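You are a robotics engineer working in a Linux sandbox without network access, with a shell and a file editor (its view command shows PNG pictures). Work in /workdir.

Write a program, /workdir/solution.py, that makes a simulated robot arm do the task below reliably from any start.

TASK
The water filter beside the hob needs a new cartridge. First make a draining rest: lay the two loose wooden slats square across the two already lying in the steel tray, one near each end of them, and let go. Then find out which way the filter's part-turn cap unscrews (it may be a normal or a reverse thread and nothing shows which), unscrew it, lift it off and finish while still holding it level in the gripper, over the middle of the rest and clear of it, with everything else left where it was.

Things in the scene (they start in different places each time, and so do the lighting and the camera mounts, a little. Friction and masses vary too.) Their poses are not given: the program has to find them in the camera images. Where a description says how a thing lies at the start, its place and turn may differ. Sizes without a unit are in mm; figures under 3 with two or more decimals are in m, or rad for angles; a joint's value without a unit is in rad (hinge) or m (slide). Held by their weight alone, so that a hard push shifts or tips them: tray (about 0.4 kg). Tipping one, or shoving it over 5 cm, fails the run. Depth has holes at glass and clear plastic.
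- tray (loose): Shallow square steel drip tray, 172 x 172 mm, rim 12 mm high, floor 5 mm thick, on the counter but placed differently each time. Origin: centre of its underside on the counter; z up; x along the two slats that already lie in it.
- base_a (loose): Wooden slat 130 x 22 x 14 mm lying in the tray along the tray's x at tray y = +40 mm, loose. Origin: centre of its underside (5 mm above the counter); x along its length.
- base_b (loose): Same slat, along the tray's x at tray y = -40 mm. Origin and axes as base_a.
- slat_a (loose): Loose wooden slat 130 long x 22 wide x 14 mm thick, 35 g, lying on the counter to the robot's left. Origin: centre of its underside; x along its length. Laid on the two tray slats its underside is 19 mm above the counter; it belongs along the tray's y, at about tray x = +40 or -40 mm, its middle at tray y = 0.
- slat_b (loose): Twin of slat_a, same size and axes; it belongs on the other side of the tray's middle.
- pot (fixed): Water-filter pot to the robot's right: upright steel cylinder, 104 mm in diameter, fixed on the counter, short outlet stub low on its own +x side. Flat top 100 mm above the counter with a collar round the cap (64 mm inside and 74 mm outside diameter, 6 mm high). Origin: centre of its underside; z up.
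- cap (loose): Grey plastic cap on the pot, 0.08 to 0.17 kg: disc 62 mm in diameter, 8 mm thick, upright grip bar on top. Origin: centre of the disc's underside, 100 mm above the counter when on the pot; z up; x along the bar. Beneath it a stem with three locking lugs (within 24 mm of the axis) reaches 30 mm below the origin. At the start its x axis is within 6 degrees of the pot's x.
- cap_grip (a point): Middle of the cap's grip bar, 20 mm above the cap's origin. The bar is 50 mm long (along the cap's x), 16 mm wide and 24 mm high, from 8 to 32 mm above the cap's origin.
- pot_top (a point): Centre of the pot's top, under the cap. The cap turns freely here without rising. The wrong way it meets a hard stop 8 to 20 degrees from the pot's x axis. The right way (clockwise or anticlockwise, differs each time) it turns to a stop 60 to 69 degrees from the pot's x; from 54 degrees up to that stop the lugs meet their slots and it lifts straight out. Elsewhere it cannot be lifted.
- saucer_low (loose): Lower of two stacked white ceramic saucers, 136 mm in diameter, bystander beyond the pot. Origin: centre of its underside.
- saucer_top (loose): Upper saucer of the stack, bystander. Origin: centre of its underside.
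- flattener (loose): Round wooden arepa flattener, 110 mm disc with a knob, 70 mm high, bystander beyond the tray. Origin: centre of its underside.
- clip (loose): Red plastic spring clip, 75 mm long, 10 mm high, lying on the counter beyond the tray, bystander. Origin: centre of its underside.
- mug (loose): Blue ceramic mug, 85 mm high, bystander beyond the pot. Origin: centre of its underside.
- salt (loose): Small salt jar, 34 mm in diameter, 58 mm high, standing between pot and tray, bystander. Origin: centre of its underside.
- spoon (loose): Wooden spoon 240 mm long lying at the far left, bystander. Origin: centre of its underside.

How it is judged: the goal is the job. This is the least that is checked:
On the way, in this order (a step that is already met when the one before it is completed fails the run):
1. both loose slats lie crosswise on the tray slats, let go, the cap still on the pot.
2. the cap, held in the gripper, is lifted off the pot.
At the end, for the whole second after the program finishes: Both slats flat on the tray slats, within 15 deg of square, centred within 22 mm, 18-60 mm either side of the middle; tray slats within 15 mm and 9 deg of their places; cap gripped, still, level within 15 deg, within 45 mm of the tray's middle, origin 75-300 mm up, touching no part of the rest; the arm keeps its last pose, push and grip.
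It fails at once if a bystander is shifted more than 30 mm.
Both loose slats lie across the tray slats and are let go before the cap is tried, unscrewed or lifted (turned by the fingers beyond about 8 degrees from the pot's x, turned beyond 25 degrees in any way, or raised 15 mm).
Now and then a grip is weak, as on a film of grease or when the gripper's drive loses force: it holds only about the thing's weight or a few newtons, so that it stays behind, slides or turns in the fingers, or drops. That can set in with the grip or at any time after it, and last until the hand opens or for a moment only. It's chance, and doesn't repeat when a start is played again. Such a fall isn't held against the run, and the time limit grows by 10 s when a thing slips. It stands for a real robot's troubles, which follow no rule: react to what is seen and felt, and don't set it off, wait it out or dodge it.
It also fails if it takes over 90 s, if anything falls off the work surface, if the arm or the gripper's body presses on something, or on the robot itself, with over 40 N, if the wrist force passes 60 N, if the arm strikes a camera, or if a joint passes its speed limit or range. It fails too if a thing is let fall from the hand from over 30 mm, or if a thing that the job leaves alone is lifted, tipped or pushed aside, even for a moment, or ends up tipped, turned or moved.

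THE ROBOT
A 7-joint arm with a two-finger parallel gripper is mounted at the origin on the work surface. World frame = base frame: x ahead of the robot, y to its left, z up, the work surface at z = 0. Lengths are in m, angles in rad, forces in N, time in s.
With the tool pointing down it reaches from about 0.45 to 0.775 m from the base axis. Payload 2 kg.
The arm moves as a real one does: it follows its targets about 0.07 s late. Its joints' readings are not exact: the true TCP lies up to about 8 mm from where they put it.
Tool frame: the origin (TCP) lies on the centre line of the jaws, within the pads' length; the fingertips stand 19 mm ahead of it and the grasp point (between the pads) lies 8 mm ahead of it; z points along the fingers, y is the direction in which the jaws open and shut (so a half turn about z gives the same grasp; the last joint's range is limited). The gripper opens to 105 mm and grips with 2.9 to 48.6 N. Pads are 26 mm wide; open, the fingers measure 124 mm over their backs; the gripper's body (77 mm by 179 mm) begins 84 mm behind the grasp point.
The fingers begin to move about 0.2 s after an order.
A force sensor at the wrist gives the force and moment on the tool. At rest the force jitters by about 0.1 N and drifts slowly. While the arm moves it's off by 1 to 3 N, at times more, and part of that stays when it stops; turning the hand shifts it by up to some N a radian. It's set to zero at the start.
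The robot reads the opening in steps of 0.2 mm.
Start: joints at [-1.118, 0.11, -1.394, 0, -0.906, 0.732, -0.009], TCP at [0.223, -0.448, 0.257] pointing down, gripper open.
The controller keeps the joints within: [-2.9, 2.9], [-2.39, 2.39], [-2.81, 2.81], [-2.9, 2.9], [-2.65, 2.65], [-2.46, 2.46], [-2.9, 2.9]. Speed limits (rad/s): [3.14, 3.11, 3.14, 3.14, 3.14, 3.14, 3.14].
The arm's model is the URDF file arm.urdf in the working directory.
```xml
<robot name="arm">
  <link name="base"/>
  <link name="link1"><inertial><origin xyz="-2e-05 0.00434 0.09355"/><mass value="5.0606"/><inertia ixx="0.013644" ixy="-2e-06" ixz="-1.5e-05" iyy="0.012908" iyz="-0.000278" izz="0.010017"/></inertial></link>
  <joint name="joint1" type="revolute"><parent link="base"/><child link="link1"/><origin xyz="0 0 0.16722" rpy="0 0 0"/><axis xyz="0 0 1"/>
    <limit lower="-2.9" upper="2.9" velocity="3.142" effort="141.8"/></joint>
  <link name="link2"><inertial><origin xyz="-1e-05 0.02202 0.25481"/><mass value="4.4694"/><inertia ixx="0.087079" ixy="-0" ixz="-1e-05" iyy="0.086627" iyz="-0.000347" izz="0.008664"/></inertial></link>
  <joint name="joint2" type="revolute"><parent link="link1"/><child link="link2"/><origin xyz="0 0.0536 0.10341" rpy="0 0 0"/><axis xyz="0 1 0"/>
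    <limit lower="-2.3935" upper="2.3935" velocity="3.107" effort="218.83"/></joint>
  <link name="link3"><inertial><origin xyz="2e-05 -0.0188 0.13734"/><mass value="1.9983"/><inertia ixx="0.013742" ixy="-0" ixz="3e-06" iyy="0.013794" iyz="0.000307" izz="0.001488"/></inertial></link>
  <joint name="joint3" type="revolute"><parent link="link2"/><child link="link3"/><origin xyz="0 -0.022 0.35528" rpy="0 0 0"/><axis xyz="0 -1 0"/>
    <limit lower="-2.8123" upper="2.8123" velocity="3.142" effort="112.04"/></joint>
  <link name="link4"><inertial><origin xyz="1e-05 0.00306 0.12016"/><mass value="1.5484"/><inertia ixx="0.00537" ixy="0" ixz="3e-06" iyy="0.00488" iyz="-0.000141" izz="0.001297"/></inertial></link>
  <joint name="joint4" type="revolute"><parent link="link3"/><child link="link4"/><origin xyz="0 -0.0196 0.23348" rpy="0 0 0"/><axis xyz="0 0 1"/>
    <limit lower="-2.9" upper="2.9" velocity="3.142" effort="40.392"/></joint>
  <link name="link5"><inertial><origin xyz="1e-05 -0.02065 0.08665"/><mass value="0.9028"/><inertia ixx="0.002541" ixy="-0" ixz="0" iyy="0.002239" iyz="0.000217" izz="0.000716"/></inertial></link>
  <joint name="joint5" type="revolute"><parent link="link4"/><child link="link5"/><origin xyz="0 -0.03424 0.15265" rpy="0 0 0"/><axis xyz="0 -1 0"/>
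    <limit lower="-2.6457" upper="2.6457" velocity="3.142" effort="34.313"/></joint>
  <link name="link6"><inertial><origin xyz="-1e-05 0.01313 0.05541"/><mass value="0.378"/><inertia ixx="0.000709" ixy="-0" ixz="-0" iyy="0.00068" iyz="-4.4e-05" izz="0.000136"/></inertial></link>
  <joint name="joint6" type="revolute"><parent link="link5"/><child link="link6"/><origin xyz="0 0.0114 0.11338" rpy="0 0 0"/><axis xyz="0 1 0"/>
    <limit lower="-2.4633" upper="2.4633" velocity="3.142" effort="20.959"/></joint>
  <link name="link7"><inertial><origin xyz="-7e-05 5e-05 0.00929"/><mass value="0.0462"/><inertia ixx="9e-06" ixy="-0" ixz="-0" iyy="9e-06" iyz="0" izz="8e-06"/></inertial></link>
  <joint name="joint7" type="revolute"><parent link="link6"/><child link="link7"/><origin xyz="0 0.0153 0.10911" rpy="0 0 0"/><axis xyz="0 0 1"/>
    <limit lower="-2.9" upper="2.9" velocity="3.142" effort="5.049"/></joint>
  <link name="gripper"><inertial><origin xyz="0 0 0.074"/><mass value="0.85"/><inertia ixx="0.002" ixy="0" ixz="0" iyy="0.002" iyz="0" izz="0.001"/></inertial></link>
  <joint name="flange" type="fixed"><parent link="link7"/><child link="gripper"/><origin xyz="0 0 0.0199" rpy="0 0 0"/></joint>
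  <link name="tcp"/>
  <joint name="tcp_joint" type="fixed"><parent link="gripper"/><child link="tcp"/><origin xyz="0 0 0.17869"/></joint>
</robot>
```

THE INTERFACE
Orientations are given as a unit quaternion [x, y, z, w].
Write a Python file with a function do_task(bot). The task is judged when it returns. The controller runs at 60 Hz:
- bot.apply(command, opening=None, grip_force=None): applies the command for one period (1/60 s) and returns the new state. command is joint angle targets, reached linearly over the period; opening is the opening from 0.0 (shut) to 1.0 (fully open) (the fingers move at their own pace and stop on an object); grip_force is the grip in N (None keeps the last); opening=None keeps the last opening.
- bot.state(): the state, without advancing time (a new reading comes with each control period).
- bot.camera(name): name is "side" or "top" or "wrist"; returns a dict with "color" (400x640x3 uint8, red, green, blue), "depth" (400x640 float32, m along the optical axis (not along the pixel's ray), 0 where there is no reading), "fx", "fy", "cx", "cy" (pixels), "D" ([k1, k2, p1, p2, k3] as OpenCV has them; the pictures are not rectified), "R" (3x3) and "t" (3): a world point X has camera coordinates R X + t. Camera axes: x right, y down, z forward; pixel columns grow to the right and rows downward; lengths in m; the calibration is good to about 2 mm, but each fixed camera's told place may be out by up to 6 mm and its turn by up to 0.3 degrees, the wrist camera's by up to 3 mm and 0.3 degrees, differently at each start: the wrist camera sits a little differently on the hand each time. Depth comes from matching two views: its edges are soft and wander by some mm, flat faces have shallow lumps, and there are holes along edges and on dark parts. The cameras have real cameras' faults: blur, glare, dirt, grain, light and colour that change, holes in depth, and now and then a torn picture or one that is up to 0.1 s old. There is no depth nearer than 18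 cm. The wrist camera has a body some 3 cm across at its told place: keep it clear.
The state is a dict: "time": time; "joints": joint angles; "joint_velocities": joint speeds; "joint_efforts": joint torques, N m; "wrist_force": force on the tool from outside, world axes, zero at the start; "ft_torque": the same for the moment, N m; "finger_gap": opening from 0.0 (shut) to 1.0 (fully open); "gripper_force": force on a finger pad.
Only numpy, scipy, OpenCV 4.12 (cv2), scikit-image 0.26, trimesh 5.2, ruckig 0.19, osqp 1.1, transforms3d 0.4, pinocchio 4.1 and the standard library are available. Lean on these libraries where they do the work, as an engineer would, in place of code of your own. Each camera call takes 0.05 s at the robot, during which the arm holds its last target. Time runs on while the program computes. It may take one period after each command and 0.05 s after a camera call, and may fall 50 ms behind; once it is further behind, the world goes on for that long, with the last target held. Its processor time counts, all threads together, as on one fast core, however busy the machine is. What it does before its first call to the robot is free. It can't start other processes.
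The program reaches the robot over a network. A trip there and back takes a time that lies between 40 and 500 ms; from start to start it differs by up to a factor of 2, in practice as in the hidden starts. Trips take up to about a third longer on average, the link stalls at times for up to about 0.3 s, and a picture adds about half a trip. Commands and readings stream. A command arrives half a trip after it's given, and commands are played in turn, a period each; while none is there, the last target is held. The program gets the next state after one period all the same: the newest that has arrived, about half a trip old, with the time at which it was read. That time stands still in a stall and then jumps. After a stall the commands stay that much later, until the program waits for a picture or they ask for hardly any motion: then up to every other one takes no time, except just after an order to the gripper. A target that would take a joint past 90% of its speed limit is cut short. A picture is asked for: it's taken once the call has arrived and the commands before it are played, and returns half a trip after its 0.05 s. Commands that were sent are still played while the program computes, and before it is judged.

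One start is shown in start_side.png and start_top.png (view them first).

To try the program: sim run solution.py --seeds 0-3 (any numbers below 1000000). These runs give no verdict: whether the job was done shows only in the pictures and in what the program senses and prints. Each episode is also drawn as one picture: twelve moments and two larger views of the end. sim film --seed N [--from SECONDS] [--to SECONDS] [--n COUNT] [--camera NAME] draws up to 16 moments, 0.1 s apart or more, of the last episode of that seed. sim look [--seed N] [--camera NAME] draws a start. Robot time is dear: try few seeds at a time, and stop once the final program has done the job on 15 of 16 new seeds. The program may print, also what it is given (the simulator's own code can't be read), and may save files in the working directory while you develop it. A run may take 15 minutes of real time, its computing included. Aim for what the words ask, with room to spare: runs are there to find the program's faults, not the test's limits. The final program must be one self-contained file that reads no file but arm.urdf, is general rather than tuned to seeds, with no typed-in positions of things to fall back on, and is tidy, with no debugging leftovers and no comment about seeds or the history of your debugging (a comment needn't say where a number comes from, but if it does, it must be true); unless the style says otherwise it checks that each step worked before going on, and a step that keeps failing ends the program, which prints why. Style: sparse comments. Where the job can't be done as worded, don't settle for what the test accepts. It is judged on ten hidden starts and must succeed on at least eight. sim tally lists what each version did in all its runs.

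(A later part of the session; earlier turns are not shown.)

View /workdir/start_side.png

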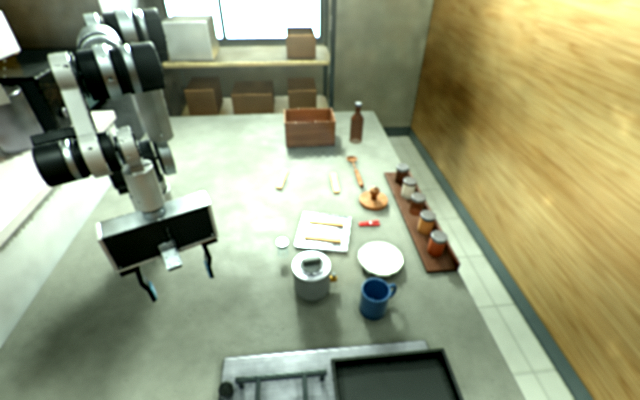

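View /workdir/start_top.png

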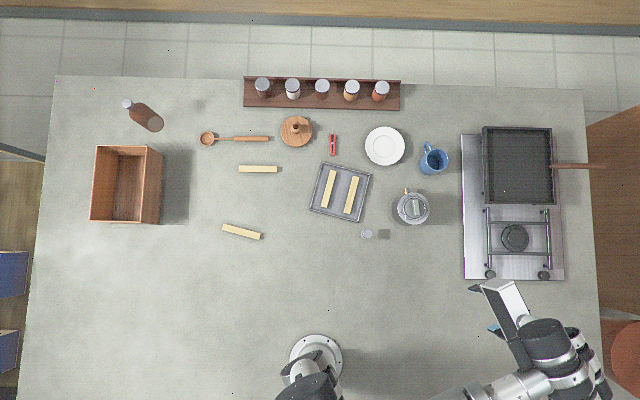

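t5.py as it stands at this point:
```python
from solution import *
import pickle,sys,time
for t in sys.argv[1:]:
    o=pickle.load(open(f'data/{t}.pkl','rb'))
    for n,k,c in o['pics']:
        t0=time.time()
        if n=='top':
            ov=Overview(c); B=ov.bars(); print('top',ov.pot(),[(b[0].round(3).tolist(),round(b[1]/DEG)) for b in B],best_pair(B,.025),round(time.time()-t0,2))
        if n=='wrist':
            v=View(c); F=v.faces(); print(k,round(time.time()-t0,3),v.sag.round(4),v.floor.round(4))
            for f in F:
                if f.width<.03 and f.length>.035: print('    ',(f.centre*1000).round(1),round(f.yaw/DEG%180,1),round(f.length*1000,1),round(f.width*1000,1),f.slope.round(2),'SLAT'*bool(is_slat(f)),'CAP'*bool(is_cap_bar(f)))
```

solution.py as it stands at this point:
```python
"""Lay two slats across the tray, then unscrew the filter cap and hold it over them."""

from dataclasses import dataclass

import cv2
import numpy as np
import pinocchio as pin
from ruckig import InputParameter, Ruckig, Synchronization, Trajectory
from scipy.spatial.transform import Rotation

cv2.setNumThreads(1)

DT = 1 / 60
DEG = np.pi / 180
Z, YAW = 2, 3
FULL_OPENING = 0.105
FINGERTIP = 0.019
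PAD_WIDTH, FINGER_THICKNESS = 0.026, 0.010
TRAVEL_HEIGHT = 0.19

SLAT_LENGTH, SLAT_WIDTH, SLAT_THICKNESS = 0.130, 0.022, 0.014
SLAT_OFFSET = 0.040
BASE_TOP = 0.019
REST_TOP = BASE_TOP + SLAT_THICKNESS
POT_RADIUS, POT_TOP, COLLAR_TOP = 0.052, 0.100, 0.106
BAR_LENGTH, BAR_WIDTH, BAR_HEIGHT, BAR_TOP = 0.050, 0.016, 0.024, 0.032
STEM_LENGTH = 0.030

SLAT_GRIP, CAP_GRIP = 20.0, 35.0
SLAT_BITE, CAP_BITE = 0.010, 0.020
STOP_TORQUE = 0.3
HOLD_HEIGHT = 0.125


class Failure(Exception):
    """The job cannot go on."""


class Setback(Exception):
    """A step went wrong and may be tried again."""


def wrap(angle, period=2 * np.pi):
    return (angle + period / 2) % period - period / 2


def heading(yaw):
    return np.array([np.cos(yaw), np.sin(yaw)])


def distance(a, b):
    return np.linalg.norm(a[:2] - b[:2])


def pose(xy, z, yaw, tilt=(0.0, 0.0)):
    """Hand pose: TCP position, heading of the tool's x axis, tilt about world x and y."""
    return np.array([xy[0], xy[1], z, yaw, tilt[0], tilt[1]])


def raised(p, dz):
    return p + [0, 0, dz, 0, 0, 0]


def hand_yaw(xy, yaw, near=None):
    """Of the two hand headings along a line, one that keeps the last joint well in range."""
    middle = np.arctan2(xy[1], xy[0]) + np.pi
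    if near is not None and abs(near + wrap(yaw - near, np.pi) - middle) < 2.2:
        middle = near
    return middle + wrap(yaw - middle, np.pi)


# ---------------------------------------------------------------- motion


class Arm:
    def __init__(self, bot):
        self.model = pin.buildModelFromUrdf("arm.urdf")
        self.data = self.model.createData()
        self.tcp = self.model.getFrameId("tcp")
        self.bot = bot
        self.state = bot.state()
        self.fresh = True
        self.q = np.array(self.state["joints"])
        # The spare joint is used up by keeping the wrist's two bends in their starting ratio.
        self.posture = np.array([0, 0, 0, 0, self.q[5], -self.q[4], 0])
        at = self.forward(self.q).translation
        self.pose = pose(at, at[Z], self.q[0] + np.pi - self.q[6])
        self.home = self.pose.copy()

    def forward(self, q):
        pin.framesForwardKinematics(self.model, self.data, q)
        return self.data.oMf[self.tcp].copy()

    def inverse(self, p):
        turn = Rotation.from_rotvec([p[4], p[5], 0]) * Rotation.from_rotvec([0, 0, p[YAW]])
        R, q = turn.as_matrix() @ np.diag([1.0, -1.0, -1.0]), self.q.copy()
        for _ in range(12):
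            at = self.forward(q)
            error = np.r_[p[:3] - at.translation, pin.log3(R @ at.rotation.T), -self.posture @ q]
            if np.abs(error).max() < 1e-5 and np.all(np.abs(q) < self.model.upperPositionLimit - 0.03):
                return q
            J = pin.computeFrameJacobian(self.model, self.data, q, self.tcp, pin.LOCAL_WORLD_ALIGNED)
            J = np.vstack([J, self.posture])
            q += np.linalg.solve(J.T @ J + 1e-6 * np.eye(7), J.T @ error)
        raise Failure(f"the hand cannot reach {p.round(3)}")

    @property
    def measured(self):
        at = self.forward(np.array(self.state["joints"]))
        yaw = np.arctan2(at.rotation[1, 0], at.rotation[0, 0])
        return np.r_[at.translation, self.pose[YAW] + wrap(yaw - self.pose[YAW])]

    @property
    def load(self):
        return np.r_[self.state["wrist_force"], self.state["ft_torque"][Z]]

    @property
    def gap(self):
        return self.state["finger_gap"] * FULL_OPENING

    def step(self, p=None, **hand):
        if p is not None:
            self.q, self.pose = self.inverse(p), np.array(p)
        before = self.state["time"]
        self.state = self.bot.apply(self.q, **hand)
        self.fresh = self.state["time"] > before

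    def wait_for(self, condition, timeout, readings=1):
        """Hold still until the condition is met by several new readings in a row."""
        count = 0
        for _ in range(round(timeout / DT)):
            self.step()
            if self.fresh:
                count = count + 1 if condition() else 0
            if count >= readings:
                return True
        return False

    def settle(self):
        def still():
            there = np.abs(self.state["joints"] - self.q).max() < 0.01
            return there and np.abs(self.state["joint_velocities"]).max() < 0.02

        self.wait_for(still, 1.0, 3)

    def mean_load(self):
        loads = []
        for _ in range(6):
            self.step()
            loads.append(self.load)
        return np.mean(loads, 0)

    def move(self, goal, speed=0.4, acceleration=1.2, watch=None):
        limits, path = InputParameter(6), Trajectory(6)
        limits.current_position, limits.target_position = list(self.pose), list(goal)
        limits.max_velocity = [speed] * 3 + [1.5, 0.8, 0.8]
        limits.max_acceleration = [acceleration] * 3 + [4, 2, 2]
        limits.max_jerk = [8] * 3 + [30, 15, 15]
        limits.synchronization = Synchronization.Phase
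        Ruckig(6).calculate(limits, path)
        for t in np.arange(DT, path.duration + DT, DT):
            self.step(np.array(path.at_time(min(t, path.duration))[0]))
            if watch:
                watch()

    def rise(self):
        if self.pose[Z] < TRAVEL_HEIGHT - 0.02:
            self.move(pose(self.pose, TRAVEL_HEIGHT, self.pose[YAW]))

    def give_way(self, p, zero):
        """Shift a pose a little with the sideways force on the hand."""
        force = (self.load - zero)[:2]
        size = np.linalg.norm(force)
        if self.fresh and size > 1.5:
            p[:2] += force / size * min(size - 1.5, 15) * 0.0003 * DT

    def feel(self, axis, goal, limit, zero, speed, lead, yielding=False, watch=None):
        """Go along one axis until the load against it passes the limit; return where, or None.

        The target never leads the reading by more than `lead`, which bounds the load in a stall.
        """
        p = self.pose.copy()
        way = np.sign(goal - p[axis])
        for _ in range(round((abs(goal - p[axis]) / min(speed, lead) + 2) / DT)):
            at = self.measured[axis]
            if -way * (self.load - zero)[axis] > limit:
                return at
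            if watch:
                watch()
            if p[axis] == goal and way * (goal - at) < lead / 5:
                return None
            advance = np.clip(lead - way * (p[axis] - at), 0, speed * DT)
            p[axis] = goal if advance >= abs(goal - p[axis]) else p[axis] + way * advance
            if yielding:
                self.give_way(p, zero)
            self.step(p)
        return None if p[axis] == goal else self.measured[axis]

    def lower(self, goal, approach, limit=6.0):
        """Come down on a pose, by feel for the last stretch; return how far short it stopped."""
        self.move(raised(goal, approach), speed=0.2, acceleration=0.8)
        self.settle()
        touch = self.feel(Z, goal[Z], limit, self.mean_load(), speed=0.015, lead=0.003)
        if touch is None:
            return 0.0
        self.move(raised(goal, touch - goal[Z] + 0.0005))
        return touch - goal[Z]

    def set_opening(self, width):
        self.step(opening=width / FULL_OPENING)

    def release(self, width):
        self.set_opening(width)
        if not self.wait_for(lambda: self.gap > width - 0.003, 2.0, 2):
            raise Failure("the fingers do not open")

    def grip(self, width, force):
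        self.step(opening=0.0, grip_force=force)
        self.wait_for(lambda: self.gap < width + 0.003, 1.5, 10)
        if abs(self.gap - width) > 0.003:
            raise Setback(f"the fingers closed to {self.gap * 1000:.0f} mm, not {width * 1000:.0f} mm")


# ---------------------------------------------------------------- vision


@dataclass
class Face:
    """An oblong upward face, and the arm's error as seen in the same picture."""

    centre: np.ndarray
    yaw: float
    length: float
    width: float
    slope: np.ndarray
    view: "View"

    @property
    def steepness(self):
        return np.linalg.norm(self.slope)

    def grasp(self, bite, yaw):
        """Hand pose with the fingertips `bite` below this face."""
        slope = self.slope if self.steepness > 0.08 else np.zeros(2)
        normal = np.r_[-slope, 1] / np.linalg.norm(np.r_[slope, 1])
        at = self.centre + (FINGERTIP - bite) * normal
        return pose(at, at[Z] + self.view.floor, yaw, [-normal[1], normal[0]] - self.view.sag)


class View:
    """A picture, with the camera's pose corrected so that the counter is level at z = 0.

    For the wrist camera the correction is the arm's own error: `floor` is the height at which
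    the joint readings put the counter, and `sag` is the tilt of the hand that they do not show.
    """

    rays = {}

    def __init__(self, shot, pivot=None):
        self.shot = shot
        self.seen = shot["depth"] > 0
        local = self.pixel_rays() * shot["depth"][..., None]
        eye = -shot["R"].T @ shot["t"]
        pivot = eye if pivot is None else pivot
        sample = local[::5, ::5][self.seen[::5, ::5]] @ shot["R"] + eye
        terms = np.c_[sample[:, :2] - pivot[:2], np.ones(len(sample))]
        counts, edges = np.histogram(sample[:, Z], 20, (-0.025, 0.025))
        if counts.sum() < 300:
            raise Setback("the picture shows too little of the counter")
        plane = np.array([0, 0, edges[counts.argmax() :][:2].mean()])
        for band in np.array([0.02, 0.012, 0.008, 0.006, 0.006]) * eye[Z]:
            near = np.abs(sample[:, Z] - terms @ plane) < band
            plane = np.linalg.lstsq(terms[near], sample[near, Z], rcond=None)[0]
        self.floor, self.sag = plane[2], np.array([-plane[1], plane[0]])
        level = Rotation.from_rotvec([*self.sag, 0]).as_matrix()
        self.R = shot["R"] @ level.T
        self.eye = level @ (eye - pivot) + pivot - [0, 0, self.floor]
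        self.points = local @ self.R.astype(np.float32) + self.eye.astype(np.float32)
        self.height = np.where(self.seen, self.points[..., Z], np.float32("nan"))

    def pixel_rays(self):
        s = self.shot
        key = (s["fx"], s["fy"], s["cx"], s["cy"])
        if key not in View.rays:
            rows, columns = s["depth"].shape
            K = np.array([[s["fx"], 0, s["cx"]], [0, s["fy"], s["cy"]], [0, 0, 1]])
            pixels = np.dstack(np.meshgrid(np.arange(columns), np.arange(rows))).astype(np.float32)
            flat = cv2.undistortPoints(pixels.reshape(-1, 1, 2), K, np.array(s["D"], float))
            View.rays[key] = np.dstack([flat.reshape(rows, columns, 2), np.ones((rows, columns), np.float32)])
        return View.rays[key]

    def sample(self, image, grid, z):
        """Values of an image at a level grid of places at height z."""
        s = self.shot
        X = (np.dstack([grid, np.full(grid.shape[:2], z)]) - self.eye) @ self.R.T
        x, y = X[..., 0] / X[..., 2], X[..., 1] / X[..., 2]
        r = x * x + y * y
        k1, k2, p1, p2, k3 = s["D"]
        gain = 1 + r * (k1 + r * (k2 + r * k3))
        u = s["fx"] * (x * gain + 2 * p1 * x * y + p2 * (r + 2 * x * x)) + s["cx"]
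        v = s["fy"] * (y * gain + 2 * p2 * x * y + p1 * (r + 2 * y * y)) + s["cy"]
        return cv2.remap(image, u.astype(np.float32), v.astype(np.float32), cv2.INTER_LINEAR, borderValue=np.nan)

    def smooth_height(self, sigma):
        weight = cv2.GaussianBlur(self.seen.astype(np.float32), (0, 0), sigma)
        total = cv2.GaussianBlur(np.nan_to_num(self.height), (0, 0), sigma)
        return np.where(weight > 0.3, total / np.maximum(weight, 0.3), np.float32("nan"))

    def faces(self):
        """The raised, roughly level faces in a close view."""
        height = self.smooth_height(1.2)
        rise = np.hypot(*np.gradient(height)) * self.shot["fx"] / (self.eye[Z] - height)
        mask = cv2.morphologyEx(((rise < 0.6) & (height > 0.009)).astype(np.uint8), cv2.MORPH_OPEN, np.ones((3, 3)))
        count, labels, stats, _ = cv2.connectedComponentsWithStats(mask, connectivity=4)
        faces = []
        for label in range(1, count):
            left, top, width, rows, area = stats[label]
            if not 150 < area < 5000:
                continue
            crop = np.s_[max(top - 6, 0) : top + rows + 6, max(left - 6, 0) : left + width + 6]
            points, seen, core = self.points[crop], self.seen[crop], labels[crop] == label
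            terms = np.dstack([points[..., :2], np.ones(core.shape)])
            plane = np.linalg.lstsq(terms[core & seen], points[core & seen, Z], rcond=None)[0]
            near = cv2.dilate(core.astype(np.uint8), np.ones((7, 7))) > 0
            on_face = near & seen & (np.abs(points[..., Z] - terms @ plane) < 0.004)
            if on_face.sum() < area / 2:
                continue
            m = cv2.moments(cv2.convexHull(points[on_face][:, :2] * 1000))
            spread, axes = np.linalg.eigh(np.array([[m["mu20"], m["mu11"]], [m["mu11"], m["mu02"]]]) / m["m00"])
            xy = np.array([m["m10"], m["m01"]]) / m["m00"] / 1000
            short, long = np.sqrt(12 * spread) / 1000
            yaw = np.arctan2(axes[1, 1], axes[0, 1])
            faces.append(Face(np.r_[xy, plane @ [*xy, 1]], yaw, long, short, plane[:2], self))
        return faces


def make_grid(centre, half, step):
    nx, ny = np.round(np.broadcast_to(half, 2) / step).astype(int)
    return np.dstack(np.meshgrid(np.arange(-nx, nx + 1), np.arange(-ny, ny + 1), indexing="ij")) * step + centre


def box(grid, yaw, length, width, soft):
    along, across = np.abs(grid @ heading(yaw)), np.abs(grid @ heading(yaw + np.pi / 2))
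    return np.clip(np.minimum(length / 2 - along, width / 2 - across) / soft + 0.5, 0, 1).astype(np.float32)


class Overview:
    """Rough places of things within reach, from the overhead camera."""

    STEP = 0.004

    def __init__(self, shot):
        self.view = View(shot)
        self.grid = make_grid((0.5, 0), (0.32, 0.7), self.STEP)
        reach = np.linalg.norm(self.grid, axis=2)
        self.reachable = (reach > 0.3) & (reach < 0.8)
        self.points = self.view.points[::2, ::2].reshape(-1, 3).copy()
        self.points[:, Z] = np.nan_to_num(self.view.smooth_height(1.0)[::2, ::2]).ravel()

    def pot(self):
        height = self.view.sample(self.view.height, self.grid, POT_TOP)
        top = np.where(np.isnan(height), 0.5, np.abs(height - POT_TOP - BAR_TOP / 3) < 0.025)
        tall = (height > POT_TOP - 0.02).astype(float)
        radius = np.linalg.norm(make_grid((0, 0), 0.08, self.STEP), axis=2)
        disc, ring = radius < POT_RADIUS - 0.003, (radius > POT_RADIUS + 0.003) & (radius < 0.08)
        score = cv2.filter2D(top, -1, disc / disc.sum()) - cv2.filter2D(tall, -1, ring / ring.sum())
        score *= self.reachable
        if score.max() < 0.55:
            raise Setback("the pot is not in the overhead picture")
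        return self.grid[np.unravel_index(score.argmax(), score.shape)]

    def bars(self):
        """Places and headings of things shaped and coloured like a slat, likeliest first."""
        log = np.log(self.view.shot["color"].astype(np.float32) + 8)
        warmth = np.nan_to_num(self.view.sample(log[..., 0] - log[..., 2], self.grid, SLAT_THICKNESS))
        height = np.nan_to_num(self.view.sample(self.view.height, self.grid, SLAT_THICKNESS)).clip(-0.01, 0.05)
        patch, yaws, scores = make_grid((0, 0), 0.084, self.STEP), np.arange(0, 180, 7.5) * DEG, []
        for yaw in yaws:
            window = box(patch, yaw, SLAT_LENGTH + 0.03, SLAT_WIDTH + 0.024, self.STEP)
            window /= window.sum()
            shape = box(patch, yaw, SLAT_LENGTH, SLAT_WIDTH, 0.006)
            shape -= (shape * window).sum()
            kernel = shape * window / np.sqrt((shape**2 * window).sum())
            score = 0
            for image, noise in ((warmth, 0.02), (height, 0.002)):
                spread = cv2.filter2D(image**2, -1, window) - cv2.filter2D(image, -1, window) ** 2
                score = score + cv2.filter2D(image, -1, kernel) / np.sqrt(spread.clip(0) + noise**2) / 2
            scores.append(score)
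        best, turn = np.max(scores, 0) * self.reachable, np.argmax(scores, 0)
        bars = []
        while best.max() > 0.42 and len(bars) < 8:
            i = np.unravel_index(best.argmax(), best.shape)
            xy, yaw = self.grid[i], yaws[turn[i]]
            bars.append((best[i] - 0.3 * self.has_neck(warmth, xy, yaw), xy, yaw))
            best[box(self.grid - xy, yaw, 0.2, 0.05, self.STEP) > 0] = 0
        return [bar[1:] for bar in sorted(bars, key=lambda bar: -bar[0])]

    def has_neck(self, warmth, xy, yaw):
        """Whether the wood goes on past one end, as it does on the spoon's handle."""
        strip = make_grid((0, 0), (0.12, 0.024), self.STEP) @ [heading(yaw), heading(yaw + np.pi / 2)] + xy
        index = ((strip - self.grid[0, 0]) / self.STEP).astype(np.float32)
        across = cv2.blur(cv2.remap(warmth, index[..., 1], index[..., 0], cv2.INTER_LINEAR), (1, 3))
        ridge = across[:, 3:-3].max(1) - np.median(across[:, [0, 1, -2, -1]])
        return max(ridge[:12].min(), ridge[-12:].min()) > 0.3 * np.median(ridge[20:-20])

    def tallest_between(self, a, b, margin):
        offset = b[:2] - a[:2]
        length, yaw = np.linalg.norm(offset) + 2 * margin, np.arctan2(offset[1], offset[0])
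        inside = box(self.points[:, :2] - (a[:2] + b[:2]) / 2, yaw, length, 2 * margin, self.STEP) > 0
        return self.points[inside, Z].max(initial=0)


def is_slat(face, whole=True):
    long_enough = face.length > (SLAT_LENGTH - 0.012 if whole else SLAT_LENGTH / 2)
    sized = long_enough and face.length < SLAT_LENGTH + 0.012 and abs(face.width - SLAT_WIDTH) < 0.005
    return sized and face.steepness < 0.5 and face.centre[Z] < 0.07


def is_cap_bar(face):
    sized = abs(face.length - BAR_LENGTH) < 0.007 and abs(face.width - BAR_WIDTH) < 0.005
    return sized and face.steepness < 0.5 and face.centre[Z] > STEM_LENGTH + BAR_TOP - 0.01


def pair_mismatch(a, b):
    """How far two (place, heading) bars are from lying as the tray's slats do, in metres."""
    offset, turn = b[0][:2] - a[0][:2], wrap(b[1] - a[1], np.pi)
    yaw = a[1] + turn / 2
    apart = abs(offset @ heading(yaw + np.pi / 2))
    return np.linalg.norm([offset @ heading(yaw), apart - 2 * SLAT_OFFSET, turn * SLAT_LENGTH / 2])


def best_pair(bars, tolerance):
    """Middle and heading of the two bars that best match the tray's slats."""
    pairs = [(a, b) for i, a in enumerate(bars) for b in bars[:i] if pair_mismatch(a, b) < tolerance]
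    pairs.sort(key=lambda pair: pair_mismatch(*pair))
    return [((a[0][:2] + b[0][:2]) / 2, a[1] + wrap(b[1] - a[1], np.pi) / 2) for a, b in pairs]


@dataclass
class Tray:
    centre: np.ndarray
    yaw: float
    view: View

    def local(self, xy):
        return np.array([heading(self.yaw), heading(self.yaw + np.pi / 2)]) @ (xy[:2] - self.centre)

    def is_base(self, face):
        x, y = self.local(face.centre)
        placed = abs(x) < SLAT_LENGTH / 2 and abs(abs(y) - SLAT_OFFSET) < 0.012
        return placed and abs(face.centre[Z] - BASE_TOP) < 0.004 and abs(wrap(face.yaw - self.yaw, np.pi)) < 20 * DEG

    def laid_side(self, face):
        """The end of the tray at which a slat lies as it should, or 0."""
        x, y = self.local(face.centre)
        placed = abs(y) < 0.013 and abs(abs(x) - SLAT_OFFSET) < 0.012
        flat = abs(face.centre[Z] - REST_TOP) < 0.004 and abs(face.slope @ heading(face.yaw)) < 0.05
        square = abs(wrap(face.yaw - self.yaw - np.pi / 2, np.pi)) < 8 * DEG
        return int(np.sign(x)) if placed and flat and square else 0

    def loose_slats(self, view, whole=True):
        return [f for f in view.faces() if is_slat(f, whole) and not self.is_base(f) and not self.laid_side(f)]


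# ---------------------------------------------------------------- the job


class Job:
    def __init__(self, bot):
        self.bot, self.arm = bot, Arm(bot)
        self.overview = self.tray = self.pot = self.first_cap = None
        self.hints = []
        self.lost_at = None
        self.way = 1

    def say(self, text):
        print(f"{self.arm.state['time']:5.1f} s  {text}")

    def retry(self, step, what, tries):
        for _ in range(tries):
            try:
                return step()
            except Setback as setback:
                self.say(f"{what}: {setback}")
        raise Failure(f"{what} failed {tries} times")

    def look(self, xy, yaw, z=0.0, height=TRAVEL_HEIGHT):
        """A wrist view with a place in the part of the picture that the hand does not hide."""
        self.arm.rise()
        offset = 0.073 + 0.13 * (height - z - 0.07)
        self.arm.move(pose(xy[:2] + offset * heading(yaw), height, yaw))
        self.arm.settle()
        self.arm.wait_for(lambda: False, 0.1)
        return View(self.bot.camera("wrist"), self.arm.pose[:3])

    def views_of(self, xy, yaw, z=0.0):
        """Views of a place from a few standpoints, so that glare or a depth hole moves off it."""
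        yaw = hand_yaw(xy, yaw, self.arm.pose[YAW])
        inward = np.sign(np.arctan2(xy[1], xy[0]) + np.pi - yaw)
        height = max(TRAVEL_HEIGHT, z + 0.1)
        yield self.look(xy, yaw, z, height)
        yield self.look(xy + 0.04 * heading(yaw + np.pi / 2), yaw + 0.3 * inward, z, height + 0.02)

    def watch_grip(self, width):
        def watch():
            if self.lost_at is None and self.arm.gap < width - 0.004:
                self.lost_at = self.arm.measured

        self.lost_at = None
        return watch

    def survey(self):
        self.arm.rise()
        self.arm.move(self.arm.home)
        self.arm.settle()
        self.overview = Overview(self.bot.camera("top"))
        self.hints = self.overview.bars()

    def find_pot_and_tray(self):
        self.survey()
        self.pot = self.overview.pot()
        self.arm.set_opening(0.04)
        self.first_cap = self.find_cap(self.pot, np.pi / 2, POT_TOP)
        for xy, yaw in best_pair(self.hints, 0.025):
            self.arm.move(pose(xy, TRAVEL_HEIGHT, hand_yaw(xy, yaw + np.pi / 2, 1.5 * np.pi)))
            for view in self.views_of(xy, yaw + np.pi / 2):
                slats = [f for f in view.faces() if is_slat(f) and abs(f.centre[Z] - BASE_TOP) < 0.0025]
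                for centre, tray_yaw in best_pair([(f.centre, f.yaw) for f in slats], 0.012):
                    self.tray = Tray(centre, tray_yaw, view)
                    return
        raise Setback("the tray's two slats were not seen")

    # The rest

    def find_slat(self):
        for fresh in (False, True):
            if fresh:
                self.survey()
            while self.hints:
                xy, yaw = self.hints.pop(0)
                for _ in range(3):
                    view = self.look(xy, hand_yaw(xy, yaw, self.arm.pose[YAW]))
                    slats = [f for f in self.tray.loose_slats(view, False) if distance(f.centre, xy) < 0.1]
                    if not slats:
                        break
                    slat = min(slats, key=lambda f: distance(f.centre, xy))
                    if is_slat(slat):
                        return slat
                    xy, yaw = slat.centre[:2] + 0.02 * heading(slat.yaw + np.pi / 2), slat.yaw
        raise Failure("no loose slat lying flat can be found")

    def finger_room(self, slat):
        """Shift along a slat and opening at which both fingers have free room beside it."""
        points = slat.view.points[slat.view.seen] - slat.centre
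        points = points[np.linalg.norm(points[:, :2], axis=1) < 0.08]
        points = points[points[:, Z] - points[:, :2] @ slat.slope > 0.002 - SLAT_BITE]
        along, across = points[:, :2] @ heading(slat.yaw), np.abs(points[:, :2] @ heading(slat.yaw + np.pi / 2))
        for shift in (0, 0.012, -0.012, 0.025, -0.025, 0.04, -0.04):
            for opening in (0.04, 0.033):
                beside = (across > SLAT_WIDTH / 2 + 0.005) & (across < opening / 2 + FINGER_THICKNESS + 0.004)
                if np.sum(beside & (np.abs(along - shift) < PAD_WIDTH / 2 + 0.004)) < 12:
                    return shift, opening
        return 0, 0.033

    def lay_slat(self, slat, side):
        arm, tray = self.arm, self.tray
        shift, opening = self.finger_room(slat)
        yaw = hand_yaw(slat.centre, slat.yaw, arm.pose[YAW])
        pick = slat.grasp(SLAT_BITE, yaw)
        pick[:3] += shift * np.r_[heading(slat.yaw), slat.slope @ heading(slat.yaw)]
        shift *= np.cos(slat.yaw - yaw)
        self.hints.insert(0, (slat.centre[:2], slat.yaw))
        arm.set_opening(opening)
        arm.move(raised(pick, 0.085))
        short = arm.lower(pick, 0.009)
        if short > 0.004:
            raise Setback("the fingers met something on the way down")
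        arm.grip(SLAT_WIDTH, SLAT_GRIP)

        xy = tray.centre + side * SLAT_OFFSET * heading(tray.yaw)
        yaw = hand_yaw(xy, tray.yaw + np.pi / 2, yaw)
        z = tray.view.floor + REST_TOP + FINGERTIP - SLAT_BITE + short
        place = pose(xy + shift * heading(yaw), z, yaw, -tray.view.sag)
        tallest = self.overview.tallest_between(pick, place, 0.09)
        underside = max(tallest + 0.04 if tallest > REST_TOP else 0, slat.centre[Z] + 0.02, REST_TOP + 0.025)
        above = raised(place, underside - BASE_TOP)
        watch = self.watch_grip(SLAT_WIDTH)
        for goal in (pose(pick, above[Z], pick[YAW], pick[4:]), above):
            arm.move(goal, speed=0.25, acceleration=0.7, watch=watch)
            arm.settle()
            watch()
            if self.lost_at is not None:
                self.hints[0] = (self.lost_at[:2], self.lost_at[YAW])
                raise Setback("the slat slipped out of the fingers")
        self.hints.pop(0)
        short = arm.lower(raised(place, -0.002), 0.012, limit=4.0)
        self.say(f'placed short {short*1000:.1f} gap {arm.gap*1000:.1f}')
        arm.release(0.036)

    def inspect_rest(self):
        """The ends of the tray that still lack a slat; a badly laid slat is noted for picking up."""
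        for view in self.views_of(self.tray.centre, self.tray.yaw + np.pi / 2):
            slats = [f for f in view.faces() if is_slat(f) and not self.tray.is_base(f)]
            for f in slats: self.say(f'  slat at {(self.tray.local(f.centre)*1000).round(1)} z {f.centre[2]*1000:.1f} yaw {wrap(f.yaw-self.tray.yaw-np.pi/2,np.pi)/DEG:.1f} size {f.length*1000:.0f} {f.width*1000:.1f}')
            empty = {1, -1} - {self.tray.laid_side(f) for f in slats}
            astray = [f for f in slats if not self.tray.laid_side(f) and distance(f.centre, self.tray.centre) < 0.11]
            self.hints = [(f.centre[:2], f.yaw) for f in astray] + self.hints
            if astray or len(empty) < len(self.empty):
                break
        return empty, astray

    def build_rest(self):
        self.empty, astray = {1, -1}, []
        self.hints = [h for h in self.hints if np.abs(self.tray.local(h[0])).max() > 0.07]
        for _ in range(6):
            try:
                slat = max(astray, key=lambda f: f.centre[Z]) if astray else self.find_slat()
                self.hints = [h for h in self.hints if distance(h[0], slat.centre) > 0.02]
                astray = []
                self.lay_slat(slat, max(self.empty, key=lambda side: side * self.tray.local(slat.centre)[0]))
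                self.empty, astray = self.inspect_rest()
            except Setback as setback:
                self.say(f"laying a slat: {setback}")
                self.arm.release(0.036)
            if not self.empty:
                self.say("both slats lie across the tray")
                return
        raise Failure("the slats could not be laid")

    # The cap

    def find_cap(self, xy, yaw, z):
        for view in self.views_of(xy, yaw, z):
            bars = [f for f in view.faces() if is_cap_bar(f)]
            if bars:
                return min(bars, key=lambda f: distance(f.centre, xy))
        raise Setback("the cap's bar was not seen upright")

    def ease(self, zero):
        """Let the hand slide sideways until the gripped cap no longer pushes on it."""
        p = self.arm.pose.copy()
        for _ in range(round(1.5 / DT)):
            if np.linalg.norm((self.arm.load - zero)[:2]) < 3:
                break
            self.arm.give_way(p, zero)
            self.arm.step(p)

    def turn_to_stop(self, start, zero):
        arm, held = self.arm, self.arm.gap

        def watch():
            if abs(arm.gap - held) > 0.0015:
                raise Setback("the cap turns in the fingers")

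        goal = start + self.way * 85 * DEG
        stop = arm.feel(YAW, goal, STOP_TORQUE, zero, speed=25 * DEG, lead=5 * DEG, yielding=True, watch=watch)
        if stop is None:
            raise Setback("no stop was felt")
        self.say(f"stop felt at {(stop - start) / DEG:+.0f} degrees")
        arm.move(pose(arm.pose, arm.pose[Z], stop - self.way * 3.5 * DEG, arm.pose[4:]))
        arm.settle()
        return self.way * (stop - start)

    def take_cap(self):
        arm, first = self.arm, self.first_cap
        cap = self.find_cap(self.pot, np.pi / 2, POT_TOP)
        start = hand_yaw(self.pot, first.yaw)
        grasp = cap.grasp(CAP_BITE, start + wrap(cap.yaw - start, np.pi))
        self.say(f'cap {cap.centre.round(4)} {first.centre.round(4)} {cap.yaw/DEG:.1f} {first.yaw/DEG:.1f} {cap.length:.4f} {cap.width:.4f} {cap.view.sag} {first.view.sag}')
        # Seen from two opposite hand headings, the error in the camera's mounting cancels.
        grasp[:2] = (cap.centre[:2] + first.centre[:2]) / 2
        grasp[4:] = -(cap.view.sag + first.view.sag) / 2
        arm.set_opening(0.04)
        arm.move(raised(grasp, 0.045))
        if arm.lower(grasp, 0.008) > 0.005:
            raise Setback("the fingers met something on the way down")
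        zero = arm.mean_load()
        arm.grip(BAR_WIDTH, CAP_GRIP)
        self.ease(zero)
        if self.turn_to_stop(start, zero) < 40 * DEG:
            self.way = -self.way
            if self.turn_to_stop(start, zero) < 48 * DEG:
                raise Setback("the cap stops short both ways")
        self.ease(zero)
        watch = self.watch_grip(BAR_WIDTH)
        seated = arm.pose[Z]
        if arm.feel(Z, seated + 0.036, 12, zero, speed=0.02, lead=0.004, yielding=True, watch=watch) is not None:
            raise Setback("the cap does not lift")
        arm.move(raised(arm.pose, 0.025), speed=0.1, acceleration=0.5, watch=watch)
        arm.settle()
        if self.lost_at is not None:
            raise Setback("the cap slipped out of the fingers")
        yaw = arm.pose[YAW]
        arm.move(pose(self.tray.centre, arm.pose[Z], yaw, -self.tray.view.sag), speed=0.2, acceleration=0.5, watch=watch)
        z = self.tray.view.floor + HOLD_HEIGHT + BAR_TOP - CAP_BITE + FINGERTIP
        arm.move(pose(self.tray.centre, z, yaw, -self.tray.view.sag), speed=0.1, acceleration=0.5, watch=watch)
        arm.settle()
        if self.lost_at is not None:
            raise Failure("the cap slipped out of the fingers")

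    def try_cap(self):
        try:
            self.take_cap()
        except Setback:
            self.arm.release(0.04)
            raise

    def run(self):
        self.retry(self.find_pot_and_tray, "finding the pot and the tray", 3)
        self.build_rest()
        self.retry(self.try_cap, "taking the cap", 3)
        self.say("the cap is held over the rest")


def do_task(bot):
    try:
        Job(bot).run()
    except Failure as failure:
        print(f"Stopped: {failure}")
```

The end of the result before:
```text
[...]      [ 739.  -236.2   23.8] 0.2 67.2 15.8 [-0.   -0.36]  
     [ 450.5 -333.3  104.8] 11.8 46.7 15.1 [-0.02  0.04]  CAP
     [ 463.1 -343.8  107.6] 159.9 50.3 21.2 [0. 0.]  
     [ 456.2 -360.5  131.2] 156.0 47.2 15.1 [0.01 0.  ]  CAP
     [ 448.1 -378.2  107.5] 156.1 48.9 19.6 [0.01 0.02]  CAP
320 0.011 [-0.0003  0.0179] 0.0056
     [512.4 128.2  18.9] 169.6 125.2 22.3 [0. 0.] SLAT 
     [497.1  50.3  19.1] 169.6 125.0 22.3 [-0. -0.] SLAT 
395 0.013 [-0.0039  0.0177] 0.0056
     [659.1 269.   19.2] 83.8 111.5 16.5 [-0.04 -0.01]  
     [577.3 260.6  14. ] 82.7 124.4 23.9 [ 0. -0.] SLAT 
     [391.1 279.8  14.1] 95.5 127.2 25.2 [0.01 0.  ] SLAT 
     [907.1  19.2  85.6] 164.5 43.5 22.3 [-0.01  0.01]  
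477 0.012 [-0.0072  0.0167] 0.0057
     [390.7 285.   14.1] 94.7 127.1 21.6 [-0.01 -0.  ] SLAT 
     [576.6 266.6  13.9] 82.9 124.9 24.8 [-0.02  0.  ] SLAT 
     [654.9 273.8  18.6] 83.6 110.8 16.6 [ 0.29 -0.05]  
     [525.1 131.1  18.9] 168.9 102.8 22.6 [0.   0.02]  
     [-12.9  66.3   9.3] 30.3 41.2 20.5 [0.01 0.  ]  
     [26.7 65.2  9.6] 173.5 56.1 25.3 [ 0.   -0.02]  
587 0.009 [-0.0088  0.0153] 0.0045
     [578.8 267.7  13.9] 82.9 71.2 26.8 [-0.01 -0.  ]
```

```bash
cd /workdir; python - <<'E'
s=open('solution.py').read()
s=s.replace('''    sized = abs(face.length - BAR_LENGTH) < 0.007 and abs(face.width - BAR_WIDTH) < 0.005
    return sized and face.steepness < 0.5 and face.centre[Z] > STEM_LENGTH + BAR_TOP - 0.01
''','''    if abs(face.length - BAR_LENGTH) > 0.008 or abs(face.width - BAR_WIDTH) > 0.006 or face.steepness > 0.5:
        return False
    points = face.view.points[face.view.seen] - face.centre
    points = points[np.linalg.norm(points, axis=1) < 0.05]
    below = -points @ face.normal
    around = np.linalg.norm(np.cross(points, face.normal), axis=1) < 0.028
    disc = below[around & (below > 0.006)]
    return len(disc) > 100 and np.mean(np.abs(disc - BAR_HEIGHT) < 0.004) > 0.6
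''')
s=s.replace('''    def grasp(self, bite, yaw):
        """Hand pose with the fingertips `bite` below this face."""
        slope = self.slope if self.steepness > 0.08 else np.zeros(2)
        normal = np.r_[-slope, 1] / np.linalg.norm(np.r_[slope, 1])
''','''    @property
    def normal(self):
        return np.r_[-self.slope, 1] / np.hypot(self.steepness, 1)

    def grasp(self, bite, yaw):
        """Hand pose with the fingertips `bite` below this face."""
        normal = self.normal if self.steepness > 0.08 else np.array([0, 0, 1])
''')
s=s.replace("abs(face.width - SLAT_WIDTH) < 0.005","-0.0035 < face.width - SLAT_WIDTH < 0.007")
s=s.replace("self.find_cap(self.pot, np.pi / 2, POT_TOP)\n        start","self.find_cap(self.pot, 1.5 * np.pi, POT_TOP)\n        start")
s=s.replace("self.first_cap = self.find_cap(self.pot, np.pi / 2, POT_TOP)","self.first_cap = self.find_cap(self.pot, np.pi / 2 , POT_TOP)")
open('solution.py','w').write(s)
E
python t5.py p1_7992 p1_8982 p1_6381 | grep CAP
cat > mk.sh <<'E'
(cat solution.py; echo "TAG='$1'"; cat rec.py) > dev.py
E
sh mk.sh a; sim run dev.py --seeds 0-1
```

```text
     [ 561.1 -368.5  131.4] 151.6 47.0 15.0 [-0.02 -0.03]  CAP
     [ 560.2 -369.6  131.5] 151.7 47.4 15.1 [0.01 0.02]  CAP
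     [ 367.7 -277.7  131.6] 154.7 47.5 15.5 [-0.01 -0.02]  CAP
     [ 364.3 -276.1  131.6] 154.7 47.6 15.1 [ 0. -0.]  CAP
     [ 457.4 -361.7  131.3] 155.5 47.5 15.0 [-0. -0.]  CAP
     [ 456.2 -360.5  131.2] 156.0 47.2 15.1 [0.01 0.  ]  CAP
seed 0: ran (54.11 s, 0.46 s of it while the program computed)
  peaks (forces smoothed over 0.04 s; joint_speed as a share of its limit): {'wrist_N': 16.38, 'joint_speed': 0.53}
  printed:
     14.7 s  placed short 1.5 gap 21.8
     17.1 s    slat at [40.2  1.2] z 32.9 yaw 0.4 size 127 22.1
     27.7 s  placed short 1.5 gap 21.8
     30.1 s    slat at [-39.3  -0.8] z 32.7 yaw 0.0 size 127 21.8
     30.1 s    slat at [40.   1.1] z 32.9 yaw 0.6 size 126 22.0
     30.1 s  both slats lie across the tray
     33.3 s  cap [ 0.481  -0.3719  0.1315] [ 0.4809 -0.3718  0.1315] 148.9 148.9 0.0478 0.0151 [0.00626257 0.01525898] [0.00659374 0.01515835]
     40.6 s  stop felt at +63 degrees
     52.7 s  the cap is held over the rest
    saved a_0987
seed 1: ran (26.12 s, 0.43 s of it while the program computed)
  peaks (forces smoothed over 0.04 s; joint_speed as a share of its limit): {'wrist_N': 28.02, 'joint_speed': 0.81}
  printed:
     15.4 s  placed short 6.6 gap 21.6
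     17.7 s    slat at [-36.  -1.] z 33.1 yaw 0.2 size 126 22.3
    Stopped: the hand cannot reach [ 5.780e-01  3.740e-01  3.580e-01  4.517e+00  3.000e-03 -1.200e-02]
    saved a_5166
seed 0 drawn, picture: /workdir/pics/film_7_0.png
seed 1 drawn, picture: /workdir/pics/film_7_1.png
2 run
```

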